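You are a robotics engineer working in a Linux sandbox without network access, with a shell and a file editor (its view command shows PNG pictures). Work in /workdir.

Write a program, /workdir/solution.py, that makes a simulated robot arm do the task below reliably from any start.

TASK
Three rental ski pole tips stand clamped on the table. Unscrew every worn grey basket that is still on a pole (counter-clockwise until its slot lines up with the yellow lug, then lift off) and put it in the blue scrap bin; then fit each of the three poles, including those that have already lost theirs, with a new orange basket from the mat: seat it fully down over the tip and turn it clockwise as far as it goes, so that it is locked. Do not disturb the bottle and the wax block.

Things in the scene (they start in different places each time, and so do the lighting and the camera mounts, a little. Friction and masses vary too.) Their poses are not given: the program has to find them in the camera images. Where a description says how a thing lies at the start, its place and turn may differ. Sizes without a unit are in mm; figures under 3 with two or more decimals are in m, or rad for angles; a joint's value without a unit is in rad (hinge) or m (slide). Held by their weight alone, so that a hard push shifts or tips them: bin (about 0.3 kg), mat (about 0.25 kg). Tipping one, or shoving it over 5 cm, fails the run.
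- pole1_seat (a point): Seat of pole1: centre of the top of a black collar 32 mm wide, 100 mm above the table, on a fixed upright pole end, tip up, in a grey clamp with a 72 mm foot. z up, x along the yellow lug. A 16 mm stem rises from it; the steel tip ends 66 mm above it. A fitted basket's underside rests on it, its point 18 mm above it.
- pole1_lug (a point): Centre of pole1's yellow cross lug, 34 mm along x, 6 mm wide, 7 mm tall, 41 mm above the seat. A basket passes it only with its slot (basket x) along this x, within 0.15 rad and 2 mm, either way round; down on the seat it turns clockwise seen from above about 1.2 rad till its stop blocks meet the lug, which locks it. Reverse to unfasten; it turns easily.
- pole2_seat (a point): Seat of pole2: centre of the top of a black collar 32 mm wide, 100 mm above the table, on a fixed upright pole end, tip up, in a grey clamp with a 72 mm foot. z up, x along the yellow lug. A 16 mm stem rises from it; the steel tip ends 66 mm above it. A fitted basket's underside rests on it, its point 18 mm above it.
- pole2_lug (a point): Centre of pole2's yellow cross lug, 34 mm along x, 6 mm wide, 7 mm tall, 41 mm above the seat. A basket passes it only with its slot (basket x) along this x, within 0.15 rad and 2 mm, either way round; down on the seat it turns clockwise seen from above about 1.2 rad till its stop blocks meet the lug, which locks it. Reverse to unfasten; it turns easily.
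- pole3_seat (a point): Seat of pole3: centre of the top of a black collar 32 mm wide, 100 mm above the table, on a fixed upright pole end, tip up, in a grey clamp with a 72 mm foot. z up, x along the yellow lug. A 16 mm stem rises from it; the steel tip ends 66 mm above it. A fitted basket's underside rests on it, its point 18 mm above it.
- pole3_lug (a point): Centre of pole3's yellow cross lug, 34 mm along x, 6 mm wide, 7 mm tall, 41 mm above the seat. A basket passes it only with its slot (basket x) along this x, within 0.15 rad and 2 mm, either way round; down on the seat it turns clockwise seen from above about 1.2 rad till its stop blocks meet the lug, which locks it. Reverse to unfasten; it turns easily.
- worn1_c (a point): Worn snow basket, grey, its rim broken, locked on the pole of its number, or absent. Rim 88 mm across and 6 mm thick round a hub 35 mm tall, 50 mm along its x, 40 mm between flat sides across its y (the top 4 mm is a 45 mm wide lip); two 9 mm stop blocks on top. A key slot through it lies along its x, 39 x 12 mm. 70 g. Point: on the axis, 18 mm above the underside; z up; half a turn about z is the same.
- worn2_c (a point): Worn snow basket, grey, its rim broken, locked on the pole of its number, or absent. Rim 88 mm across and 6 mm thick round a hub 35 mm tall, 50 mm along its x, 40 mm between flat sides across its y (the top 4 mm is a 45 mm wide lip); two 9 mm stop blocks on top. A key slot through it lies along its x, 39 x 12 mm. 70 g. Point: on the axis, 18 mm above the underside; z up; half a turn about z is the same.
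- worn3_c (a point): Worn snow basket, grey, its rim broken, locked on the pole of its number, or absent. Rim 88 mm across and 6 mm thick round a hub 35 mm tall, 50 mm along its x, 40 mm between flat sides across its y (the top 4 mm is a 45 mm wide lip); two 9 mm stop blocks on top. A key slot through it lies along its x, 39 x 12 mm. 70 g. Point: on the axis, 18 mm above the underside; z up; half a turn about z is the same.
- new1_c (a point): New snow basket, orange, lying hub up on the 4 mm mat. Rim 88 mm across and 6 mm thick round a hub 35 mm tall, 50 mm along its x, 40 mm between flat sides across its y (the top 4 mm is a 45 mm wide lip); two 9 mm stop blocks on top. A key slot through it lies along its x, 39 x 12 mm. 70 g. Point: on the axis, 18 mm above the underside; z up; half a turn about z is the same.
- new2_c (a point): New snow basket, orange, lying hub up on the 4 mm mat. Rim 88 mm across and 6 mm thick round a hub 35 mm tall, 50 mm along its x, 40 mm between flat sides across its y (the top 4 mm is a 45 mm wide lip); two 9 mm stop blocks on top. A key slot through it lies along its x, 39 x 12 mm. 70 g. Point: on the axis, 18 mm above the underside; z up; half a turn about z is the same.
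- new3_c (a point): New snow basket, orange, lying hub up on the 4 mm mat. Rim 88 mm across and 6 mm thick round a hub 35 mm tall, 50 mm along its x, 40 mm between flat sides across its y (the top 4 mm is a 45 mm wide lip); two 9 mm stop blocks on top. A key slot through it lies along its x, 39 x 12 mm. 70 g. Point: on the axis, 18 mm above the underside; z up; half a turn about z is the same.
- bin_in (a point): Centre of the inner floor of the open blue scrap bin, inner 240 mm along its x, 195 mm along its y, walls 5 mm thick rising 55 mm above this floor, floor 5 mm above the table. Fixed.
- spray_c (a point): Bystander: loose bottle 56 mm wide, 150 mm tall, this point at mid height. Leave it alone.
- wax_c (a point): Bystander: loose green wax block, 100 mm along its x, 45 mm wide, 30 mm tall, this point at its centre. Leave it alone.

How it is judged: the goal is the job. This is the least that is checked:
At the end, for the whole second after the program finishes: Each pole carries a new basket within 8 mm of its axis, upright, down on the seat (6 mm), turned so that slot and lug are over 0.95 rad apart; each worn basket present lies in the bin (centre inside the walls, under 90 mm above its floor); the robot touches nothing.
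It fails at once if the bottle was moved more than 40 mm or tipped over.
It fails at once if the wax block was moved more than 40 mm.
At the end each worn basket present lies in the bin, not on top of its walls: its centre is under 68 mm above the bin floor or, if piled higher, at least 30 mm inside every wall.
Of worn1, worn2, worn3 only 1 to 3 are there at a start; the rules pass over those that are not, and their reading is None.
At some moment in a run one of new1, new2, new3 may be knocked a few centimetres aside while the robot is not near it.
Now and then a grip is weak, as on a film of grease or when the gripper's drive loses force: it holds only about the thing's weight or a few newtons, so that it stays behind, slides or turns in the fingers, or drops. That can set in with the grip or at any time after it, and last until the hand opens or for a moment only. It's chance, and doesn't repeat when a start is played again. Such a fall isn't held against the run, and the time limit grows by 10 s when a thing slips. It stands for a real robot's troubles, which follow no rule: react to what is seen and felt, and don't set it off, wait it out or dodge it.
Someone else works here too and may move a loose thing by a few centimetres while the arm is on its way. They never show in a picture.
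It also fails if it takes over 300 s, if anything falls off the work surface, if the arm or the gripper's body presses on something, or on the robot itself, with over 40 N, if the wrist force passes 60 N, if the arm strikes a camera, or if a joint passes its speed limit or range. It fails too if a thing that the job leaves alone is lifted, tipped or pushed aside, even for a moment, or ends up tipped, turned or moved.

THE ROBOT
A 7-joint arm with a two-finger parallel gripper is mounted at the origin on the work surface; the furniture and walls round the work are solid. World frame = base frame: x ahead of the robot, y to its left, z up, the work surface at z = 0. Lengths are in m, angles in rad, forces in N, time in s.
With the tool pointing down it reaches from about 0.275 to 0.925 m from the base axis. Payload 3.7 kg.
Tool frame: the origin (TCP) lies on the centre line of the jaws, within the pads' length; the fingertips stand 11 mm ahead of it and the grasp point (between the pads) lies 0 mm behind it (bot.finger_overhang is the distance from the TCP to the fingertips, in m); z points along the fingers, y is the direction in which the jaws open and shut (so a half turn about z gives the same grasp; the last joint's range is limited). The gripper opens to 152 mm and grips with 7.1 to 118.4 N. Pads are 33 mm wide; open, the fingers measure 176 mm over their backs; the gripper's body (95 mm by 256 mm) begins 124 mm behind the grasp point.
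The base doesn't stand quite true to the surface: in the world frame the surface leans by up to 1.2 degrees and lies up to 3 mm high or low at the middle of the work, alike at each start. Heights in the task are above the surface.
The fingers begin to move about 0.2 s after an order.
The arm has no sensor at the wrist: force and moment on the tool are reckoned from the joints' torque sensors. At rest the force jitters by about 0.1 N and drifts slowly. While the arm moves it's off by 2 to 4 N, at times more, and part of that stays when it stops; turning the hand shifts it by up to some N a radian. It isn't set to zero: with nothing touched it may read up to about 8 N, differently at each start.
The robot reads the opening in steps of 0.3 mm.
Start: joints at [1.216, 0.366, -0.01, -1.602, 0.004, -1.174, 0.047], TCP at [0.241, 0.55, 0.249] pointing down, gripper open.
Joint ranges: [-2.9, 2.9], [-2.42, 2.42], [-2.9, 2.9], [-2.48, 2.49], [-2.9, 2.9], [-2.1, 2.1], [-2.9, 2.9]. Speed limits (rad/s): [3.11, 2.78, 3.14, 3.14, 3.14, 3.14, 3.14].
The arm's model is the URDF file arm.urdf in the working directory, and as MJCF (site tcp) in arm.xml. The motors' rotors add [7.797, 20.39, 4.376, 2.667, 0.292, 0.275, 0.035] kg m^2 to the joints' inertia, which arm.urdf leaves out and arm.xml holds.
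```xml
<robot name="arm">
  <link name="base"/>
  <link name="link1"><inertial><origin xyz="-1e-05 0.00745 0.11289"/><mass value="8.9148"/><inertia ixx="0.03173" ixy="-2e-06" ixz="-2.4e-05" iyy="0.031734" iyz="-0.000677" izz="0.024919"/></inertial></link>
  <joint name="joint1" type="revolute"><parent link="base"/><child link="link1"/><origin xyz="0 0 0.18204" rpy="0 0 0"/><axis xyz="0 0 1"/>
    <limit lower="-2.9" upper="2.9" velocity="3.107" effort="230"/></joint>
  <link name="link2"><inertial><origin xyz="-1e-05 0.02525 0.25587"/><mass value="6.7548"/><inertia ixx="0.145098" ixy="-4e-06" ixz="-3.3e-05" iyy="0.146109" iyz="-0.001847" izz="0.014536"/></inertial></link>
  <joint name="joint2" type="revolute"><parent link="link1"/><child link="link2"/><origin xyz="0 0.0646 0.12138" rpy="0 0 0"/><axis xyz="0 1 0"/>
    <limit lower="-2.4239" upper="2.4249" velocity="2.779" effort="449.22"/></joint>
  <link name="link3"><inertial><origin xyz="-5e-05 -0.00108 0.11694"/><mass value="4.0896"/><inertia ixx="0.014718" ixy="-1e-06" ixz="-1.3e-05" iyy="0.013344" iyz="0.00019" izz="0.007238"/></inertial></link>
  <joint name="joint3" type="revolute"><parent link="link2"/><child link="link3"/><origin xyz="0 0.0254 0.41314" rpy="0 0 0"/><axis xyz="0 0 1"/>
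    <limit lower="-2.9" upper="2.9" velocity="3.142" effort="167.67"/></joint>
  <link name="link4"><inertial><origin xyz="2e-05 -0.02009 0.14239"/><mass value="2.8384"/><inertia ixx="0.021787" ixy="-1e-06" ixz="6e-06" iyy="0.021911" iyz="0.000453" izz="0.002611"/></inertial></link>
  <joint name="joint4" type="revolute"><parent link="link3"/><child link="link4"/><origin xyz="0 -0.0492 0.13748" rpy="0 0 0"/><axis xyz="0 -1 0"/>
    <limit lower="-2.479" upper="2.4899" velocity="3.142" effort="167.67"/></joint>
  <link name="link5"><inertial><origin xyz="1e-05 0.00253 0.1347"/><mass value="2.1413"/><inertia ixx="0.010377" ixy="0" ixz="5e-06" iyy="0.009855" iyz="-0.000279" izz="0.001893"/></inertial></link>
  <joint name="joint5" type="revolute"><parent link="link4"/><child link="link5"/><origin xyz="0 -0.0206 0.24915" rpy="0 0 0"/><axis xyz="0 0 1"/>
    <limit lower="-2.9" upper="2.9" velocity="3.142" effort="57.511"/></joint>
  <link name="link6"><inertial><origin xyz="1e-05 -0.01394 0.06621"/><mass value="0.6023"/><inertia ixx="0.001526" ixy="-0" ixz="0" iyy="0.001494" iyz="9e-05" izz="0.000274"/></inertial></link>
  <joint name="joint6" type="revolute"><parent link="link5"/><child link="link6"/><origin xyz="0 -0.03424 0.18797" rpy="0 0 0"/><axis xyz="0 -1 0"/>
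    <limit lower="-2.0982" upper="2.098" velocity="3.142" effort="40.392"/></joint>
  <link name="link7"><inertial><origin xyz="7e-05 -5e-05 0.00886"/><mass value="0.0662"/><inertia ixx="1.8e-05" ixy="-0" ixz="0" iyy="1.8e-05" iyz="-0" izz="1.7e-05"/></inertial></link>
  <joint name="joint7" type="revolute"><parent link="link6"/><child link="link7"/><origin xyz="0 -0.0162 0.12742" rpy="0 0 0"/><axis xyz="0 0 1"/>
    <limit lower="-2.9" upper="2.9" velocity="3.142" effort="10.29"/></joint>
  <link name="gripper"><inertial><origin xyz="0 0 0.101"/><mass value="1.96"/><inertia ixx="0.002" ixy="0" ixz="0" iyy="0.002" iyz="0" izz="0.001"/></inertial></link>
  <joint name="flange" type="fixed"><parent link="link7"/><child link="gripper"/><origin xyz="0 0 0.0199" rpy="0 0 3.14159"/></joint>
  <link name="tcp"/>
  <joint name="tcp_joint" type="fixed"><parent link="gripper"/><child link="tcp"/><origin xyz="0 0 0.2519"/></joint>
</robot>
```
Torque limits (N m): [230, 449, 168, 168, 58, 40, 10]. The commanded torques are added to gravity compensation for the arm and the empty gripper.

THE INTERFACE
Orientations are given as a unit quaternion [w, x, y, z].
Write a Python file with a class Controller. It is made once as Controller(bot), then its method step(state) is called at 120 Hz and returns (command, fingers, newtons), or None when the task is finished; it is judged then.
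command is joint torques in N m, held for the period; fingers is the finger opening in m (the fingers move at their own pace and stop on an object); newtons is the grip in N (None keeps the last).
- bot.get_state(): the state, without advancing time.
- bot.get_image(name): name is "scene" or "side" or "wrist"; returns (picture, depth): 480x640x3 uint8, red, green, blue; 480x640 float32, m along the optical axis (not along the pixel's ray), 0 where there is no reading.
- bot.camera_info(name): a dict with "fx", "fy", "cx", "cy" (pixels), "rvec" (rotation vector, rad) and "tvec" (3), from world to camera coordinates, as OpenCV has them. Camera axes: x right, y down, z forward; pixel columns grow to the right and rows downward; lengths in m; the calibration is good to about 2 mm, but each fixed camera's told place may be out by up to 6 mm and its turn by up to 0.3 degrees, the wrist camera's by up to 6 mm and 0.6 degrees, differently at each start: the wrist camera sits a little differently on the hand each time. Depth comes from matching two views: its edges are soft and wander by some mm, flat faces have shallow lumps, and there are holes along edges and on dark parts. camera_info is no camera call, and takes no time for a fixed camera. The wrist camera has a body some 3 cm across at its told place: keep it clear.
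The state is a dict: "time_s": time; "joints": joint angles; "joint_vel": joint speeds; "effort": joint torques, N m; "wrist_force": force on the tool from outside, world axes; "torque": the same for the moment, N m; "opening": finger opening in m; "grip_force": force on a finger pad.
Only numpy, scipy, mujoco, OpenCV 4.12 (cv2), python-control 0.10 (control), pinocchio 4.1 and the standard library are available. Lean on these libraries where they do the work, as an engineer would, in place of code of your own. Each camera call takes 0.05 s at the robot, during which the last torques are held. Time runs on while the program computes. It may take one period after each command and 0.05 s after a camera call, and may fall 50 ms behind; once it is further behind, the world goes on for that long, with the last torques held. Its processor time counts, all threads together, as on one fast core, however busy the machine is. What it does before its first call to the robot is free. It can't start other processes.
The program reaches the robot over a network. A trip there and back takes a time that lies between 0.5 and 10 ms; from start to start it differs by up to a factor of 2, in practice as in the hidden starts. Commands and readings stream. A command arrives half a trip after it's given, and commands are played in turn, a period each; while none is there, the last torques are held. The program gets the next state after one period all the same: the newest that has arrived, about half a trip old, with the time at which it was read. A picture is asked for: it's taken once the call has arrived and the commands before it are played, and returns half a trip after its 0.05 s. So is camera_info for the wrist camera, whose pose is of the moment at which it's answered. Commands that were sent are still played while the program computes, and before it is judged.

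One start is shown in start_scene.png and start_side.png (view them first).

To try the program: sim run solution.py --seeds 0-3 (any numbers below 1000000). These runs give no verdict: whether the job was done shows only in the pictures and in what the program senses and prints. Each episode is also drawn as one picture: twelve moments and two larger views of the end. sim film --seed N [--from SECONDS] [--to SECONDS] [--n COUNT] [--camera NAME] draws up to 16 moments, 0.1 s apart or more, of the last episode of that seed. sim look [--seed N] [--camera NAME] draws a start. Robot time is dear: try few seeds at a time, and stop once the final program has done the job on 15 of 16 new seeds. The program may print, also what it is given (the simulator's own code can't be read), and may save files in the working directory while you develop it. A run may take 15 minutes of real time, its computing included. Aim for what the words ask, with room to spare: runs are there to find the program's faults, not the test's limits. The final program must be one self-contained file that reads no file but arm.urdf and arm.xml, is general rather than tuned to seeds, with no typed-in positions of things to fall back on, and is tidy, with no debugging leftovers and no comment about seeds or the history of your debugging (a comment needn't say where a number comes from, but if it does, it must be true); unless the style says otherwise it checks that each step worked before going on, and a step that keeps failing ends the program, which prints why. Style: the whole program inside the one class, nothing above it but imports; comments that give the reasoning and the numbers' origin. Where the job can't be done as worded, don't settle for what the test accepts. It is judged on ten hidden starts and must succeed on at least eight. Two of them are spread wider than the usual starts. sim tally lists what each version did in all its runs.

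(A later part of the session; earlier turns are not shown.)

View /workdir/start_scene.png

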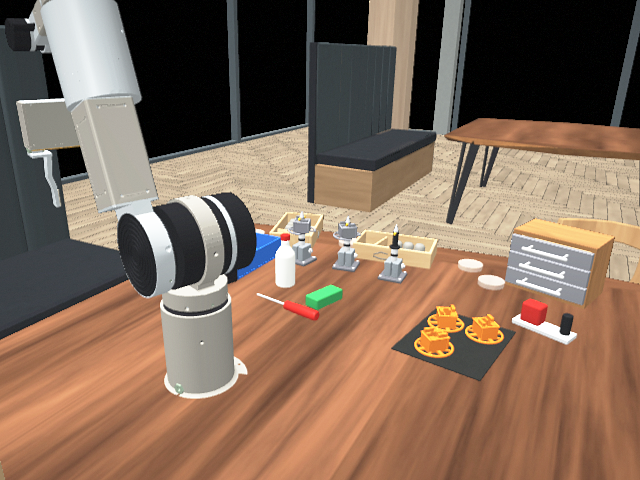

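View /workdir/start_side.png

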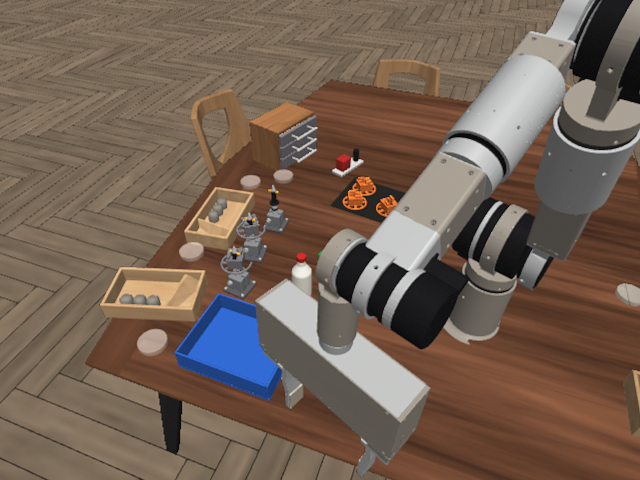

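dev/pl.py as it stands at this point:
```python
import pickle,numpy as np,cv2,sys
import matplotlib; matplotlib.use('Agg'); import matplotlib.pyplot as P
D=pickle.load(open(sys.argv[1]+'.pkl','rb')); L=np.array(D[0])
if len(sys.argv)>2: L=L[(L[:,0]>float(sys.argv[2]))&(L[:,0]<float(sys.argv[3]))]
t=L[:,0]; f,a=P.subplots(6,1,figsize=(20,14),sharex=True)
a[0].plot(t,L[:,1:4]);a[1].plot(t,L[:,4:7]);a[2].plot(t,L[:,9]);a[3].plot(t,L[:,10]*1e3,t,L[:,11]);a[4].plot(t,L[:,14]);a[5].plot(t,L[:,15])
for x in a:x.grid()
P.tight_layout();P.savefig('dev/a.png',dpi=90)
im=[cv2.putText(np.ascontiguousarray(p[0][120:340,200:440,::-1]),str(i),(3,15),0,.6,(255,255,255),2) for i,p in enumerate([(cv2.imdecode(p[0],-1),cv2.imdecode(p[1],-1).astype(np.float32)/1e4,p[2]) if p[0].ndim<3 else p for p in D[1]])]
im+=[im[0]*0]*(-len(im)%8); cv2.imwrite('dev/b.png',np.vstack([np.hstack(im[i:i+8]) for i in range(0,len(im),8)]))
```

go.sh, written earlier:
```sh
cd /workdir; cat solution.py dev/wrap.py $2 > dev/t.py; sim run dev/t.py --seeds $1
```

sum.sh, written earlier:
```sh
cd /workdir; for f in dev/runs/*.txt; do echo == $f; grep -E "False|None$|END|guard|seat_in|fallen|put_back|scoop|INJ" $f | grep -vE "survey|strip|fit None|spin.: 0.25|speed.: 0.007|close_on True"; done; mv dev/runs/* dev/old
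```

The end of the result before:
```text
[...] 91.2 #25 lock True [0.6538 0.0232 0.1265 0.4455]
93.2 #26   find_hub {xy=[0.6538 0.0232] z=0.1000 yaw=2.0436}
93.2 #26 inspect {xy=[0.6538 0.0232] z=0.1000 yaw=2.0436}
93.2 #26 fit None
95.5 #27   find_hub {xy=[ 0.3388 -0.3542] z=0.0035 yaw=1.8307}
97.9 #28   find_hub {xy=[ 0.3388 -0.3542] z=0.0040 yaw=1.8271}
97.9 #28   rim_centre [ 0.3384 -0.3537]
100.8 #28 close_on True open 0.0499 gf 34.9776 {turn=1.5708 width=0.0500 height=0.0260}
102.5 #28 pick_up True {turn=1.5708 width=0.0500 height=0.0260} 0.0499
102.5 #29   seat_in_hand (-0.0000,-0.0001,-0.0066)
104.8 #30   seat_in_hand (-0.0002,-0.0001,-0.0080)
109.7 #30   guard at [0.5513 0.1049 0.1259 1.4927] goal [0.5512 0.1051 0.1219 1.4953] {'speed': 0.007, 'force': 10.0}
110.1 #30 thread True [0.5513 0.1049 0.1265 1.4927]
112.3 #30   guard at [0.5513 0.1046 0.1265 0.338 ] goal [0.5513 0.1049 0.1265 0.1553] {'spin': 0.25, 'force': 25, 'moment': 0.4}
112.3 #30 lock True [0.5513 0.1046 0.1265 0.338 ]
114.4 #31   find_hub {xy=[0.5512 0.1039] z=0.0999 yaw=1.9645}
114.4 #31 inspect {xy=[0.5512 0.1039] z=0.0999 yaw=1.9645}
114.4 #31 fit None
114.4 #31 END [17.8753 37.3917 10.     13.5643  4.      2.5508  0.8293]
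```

```bash
cd /workdir; cat > dev/inj_drop.py <<'E'
_st=Controller.step; _J=dict(until=-1,at=None,n={}); _rng=np.random.default_rng()
def _arm(name,which,lo,hi):
    f=getattr(Controller,name)
    def g(s,*a,**k):
        _J['n'][name]=_J['n'].get(name,0)+1
        if _J['n'][name] in which: _J['at']=s.state['time_s']+_rng.uniform(lo,hi)
        return (yield from f(s,*a,**k))
    setattr(Controller,name,g)
def _step(s,st):
    r=_st(s,st)
    if r is None: return r
    if _J['at'] and st['time_s']>_J['at']: _J['at']=None; _J['until']=st['time_s']+.25; s.say('INJ drop',s.pose)
    return (r[0],.056,r[2]) if st['time_s']<_J['until'] else r
Controller.step=_step
_arm('scrap',[1],0,.7); _arm('thread',[1,3],.2,1.6)
E
bash dev/go.sh 20-22 dev/inj_drop.py; bash dev/sum.sh | grep -v seat_in
```

```text
seed 20: ran (175.17 s, 2.43 s of it while the program computed)
  peaks (forces smoothed over 0.04 s; joint_speed as a share of its limit): {'wrist_N': 24.89, 'joint_speed': 0.54}; upsets: ['bin was moved 26 mm at 23.5 s']
  printed:
    Stopped: no new basket could be picked up
    dev/runs/221049_574
seed 21: ran (174.5 s, 3.04 s of it while the program computed)
  peaks (forces smoothed over 0.04 s; joint_speed as a share of its limit): {'wrist_N': 23.86, 'joint_speed': 0.54}; upsets: ['new1 knocked at 44.6 s']
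  printed:
    Stopped: no new basket could be picked up
    dev/runs/221049_412
seed 22: stopped at 43.64 s: the force at the wrist passed 60 N (43.64 s, 0.33 s of it while the program computed)
  peaks (forces smoothed over 0.04 s; joint_speed as a share of its limit): {'wrist_N': 60.92, 'joint_speed': 0.55}
seed 20 drawn, picture: /workdir/pics/film_21_20.png
seed 21 drawn, picture: /workdir/pics/film_21_21.png
seed 22 drawn, picture: /workdir/pics/film_21_22.png
3 run
== dev/runs/221049_412.txt
21.8 #7 INJ drop [ 0.6918 -0.1582  0.22    1.7919]
24.3 #8   guard at [0.5227 0.2931 0.22   2.0806] goal [0.5227 0.2928 0.111  2.0814] {'speed': 0.15, 'force': 20.0}
24.9 #9   guard at [0.5227 0.2931 0.22   2.0806] goal [0.5228 0.2926 0.071  2.0814] {'speed': 0.12, 'force': 20.0}
25.8 #9 scrap False
28.0 #10 inspect None
36.9 #15   find_hub None
44.4 #15 scoop_up True
53.7 #17 scrap_fallen None
66.8 #20   guard at [0.4655 0.2151 0.0727 1.217 ] goal [0.4656 0.2156 0.071  1.2194] {'speed': 0.12, 'force': 20.0}
70.4 #21 inspect None
79.2 #24 INJ drop [ 0.5073 -0.3201  0.22    0.7201]
81.3 #26 put_back None
81.3 #26 thread False [ 0.6913 -0.1773  0.22    1.7806]
81.9 #27 inspect None
83.4 #28   find_hub None
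103.3 #34   find_hub None
111.7 #37 INJ drop [ 0.4139 -0.271   0.22    0.0082]
114.0 #39 put_back None
114.0 #39 thread False [0.5475 0.0346 0.22   1.0768]
114.4 #40 inspect None
116.0 #41   find_hub None
139.1 #50   guard at [ 0.4722 -0.2247  0.0357  1.125 ] goal [ 0.4724 -0.2243  0.031   1.1274] {'speed': 0.025, 'force': 10.0}
141.3 #50 put_back None
141.3 #50 thread False [ 0.4722 -0.2247  0.22    1.125 ]
142.8 #51 inspect None
162.6 #57   find_hub None
163.2 #58   find_hub None
163.7 #59   find_hub None
164.3 #60   find_hub None
164.8 #61   find_hub None
165.4 #62   find_hub None
165.9 #63   find_hub None
166.4 #64   find_hub None
167.0 #65   find_hub None
167.6 #66   find_hub None
168.1 #67   find_hub None
168.6 #68   find_hub None
169.2 #69   find_hub None
169.8 #70   find_hub None
170.3 #71   find_hub None
170.8 #72   find_hub None
171.4 #73   find_hub None
171.9 #74   find_hub None
172.5 #75   find_hub None
173.1 #76   find_hub None
173.1 #76 END [18.011  37.6123 10.     13.5792  4.      2.5795  0.7969]
== dev/runs/221049_574.txt
22.7 #7 INJ drop [0.6624 0.0167 0.22   1.4863]
25.1 #8   guard at [0.4434 0.4167 0.22   2.0627] goal [0.4437 0.4166 0.111  2.0629] {'speed': 0.15, 'force': 20.0}
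25.7 #9   guard at [0.4436 0.4161 0.2199 2.0617] goal [0.444  0.4161 0.071  2.0629] {'speed': 0.12, 'force': 20.0}
26.6 #9 scrap False
29.0 #10 inspect None
37.0 #15   find_hub None
44.6 #15 scoop_up True
53.4 #17 scrap_fallen None
55.3 #18 inspect None
68.4 #21   guard at [0.3843 0.3408 0.1029 1.7727] goal [0.3838 0.341  0.071  1.7746] {'speed': 0.12, 'force': 20.0}
95.7 #28 INJ drop [ 0.5583 -0.2573  0.22   -1.0112]
98.3 #30 put_back None
98.3 #30 thread False [ 0.6678 -0.1104  0.22    1.2973]
98.7 #31 inspect None
100.1 #32   find_hub None
115.3 #36 put_back None
136.0 #42   find_hub None
146.0 #45 INJ drop [ 0.5074 -0.1893  0.22   -0.4727]
148.8 #47 put_back None
148.8 #47 thread False [0.6377 0.0368 0.22   2.1538]
149.4 #48 inspect None
150.9 #49   find_hub None
159.4 #54   find_hub None
159.9 #55   find_hub None
161.3 #56 pick_up False
162.8 #57   find_hub None
163.4 #58   find_hub None
164.8 #59 pick_up False
166.3 #60   find_hub None
166.8 #61   find_hub None
168.3 #62 pick_up False
169.7 #63   find_hub None
170.3 #64   find_hub None
171.7 #65 pick_up False
173.2 #66   find_hub None
173.7 #67   find_hub None
173.7 #67 END [18.1349 38.213  10.     13.6915  4.      2.6056  0.7323]
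```

View /workdir/pics/film_21_20.png

View /workdir/pics/film_21_21.png

View /workdir/pics/film_21_22.png

```bash
cd /workdir; python dev/pl.py dev/old/221049_412; cp dev/b.png dev/b21.png; python dev/pl.py dev/old/221049_574; cp dev/b.png dev/b20.png; sim film --seed 22 --from 21 --to 43.6 --n 16 --camera wrist
```

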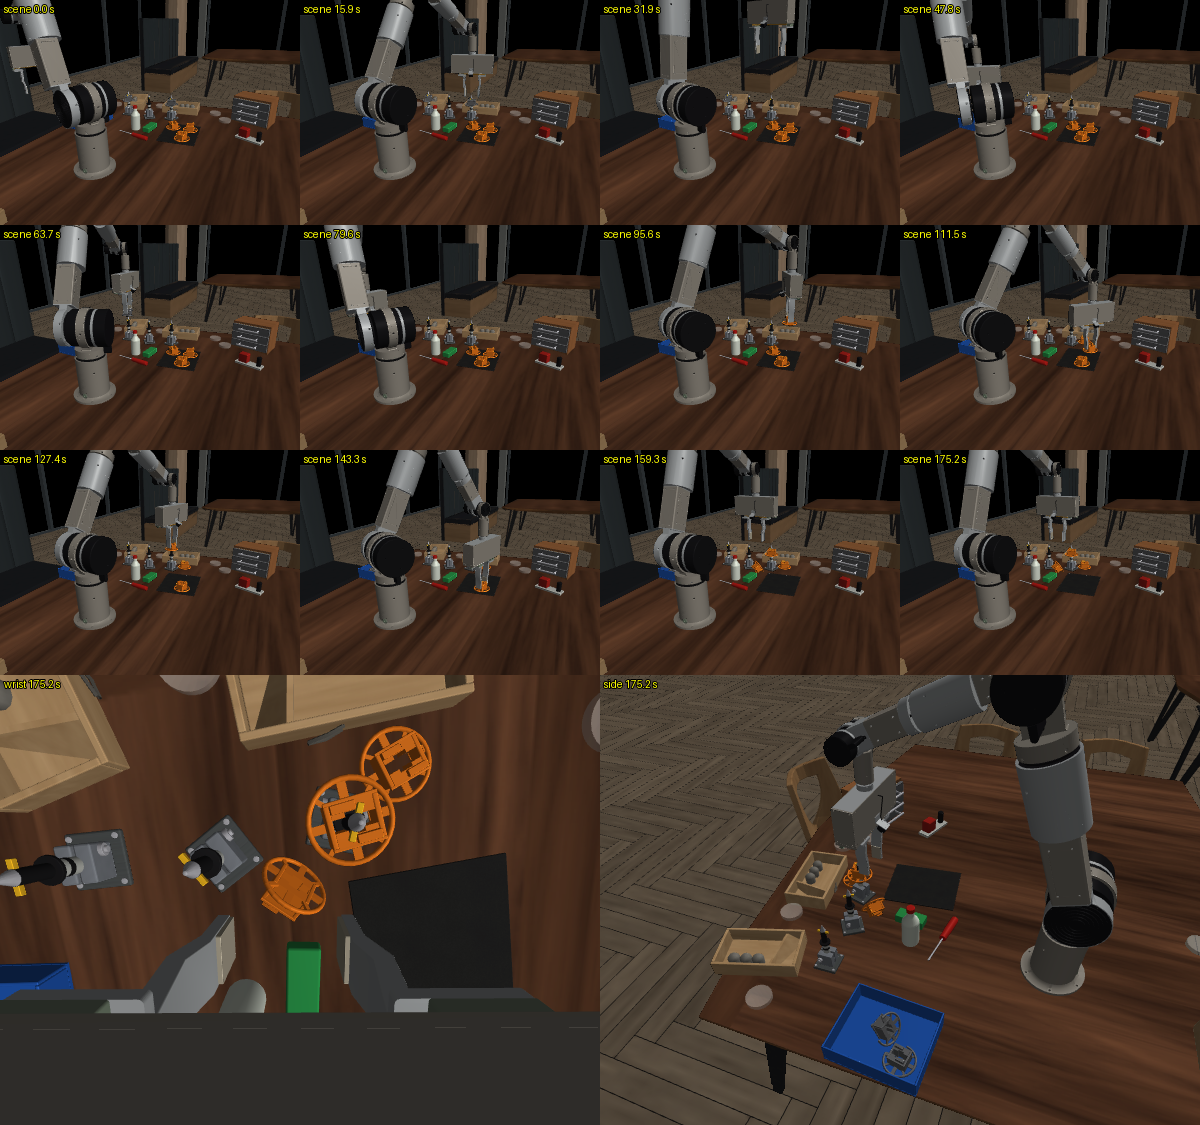

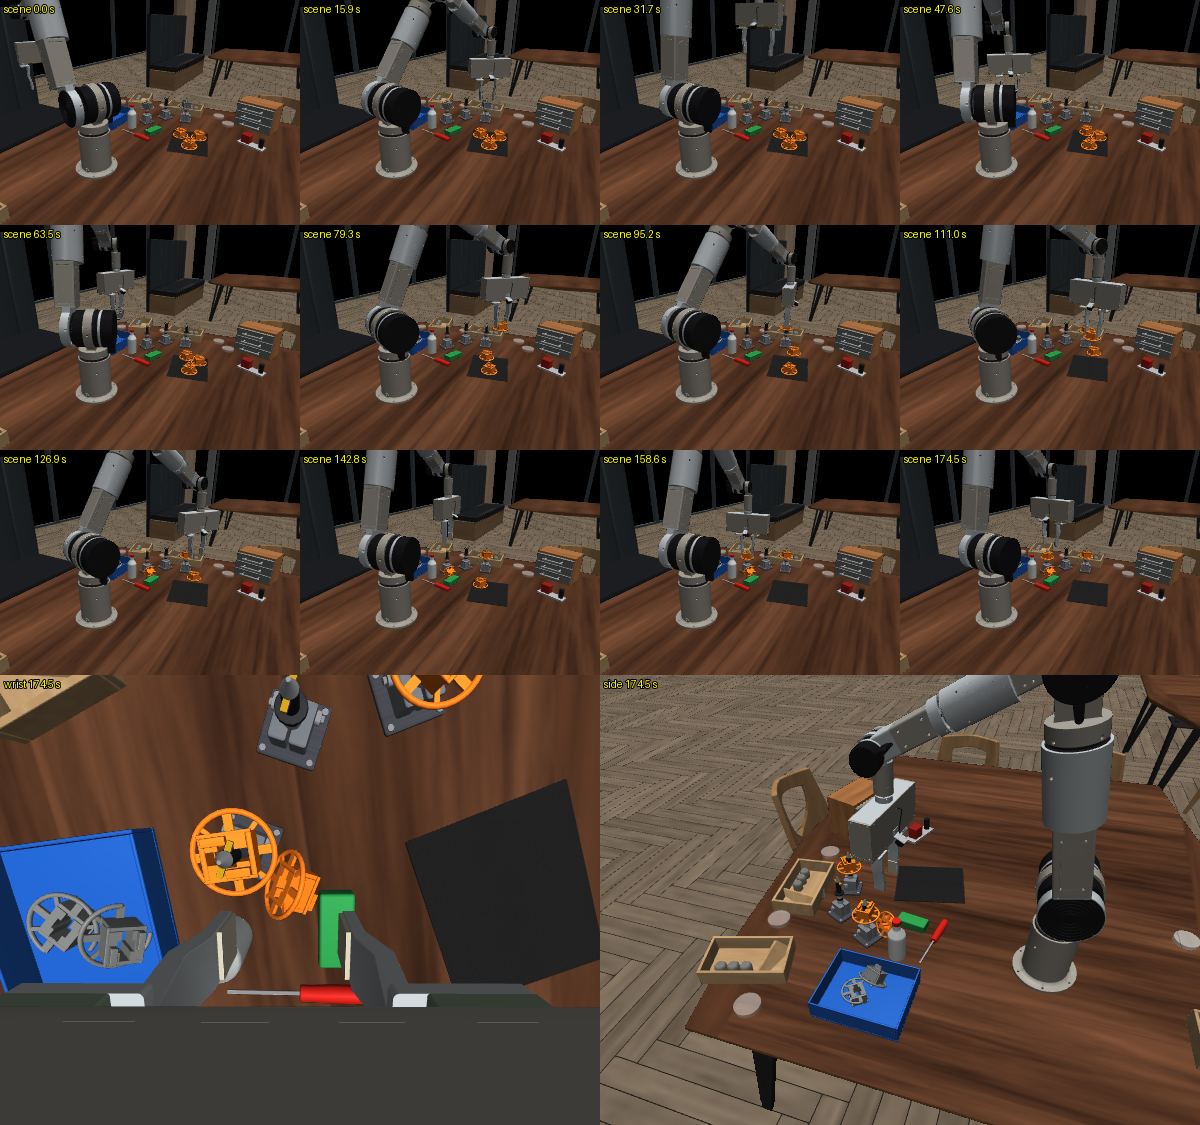

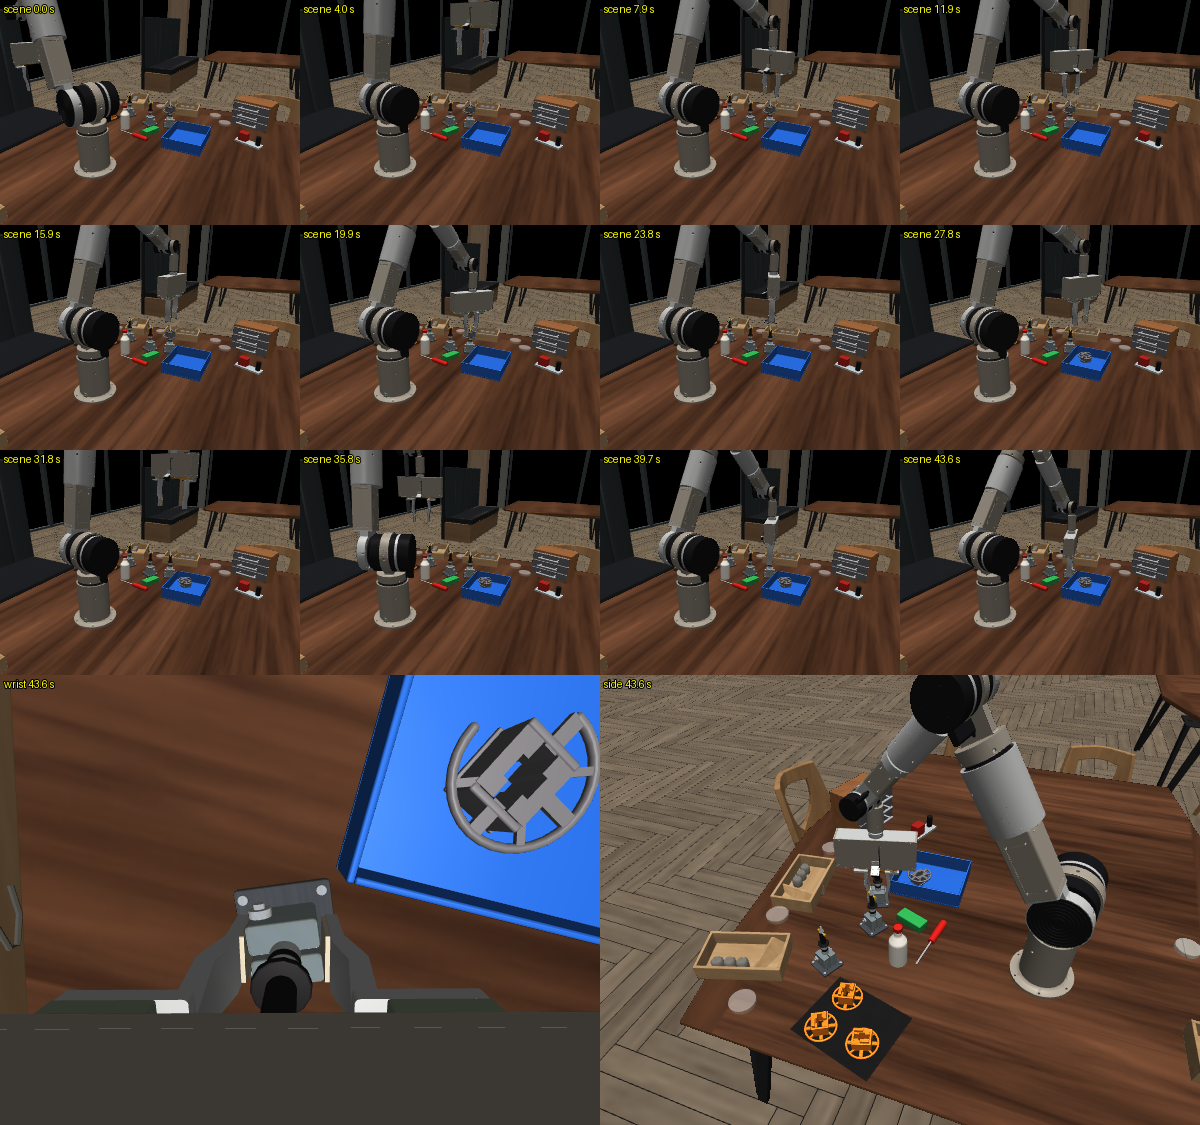

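```text
picture: /workdir/pics/part_1_22.png
```

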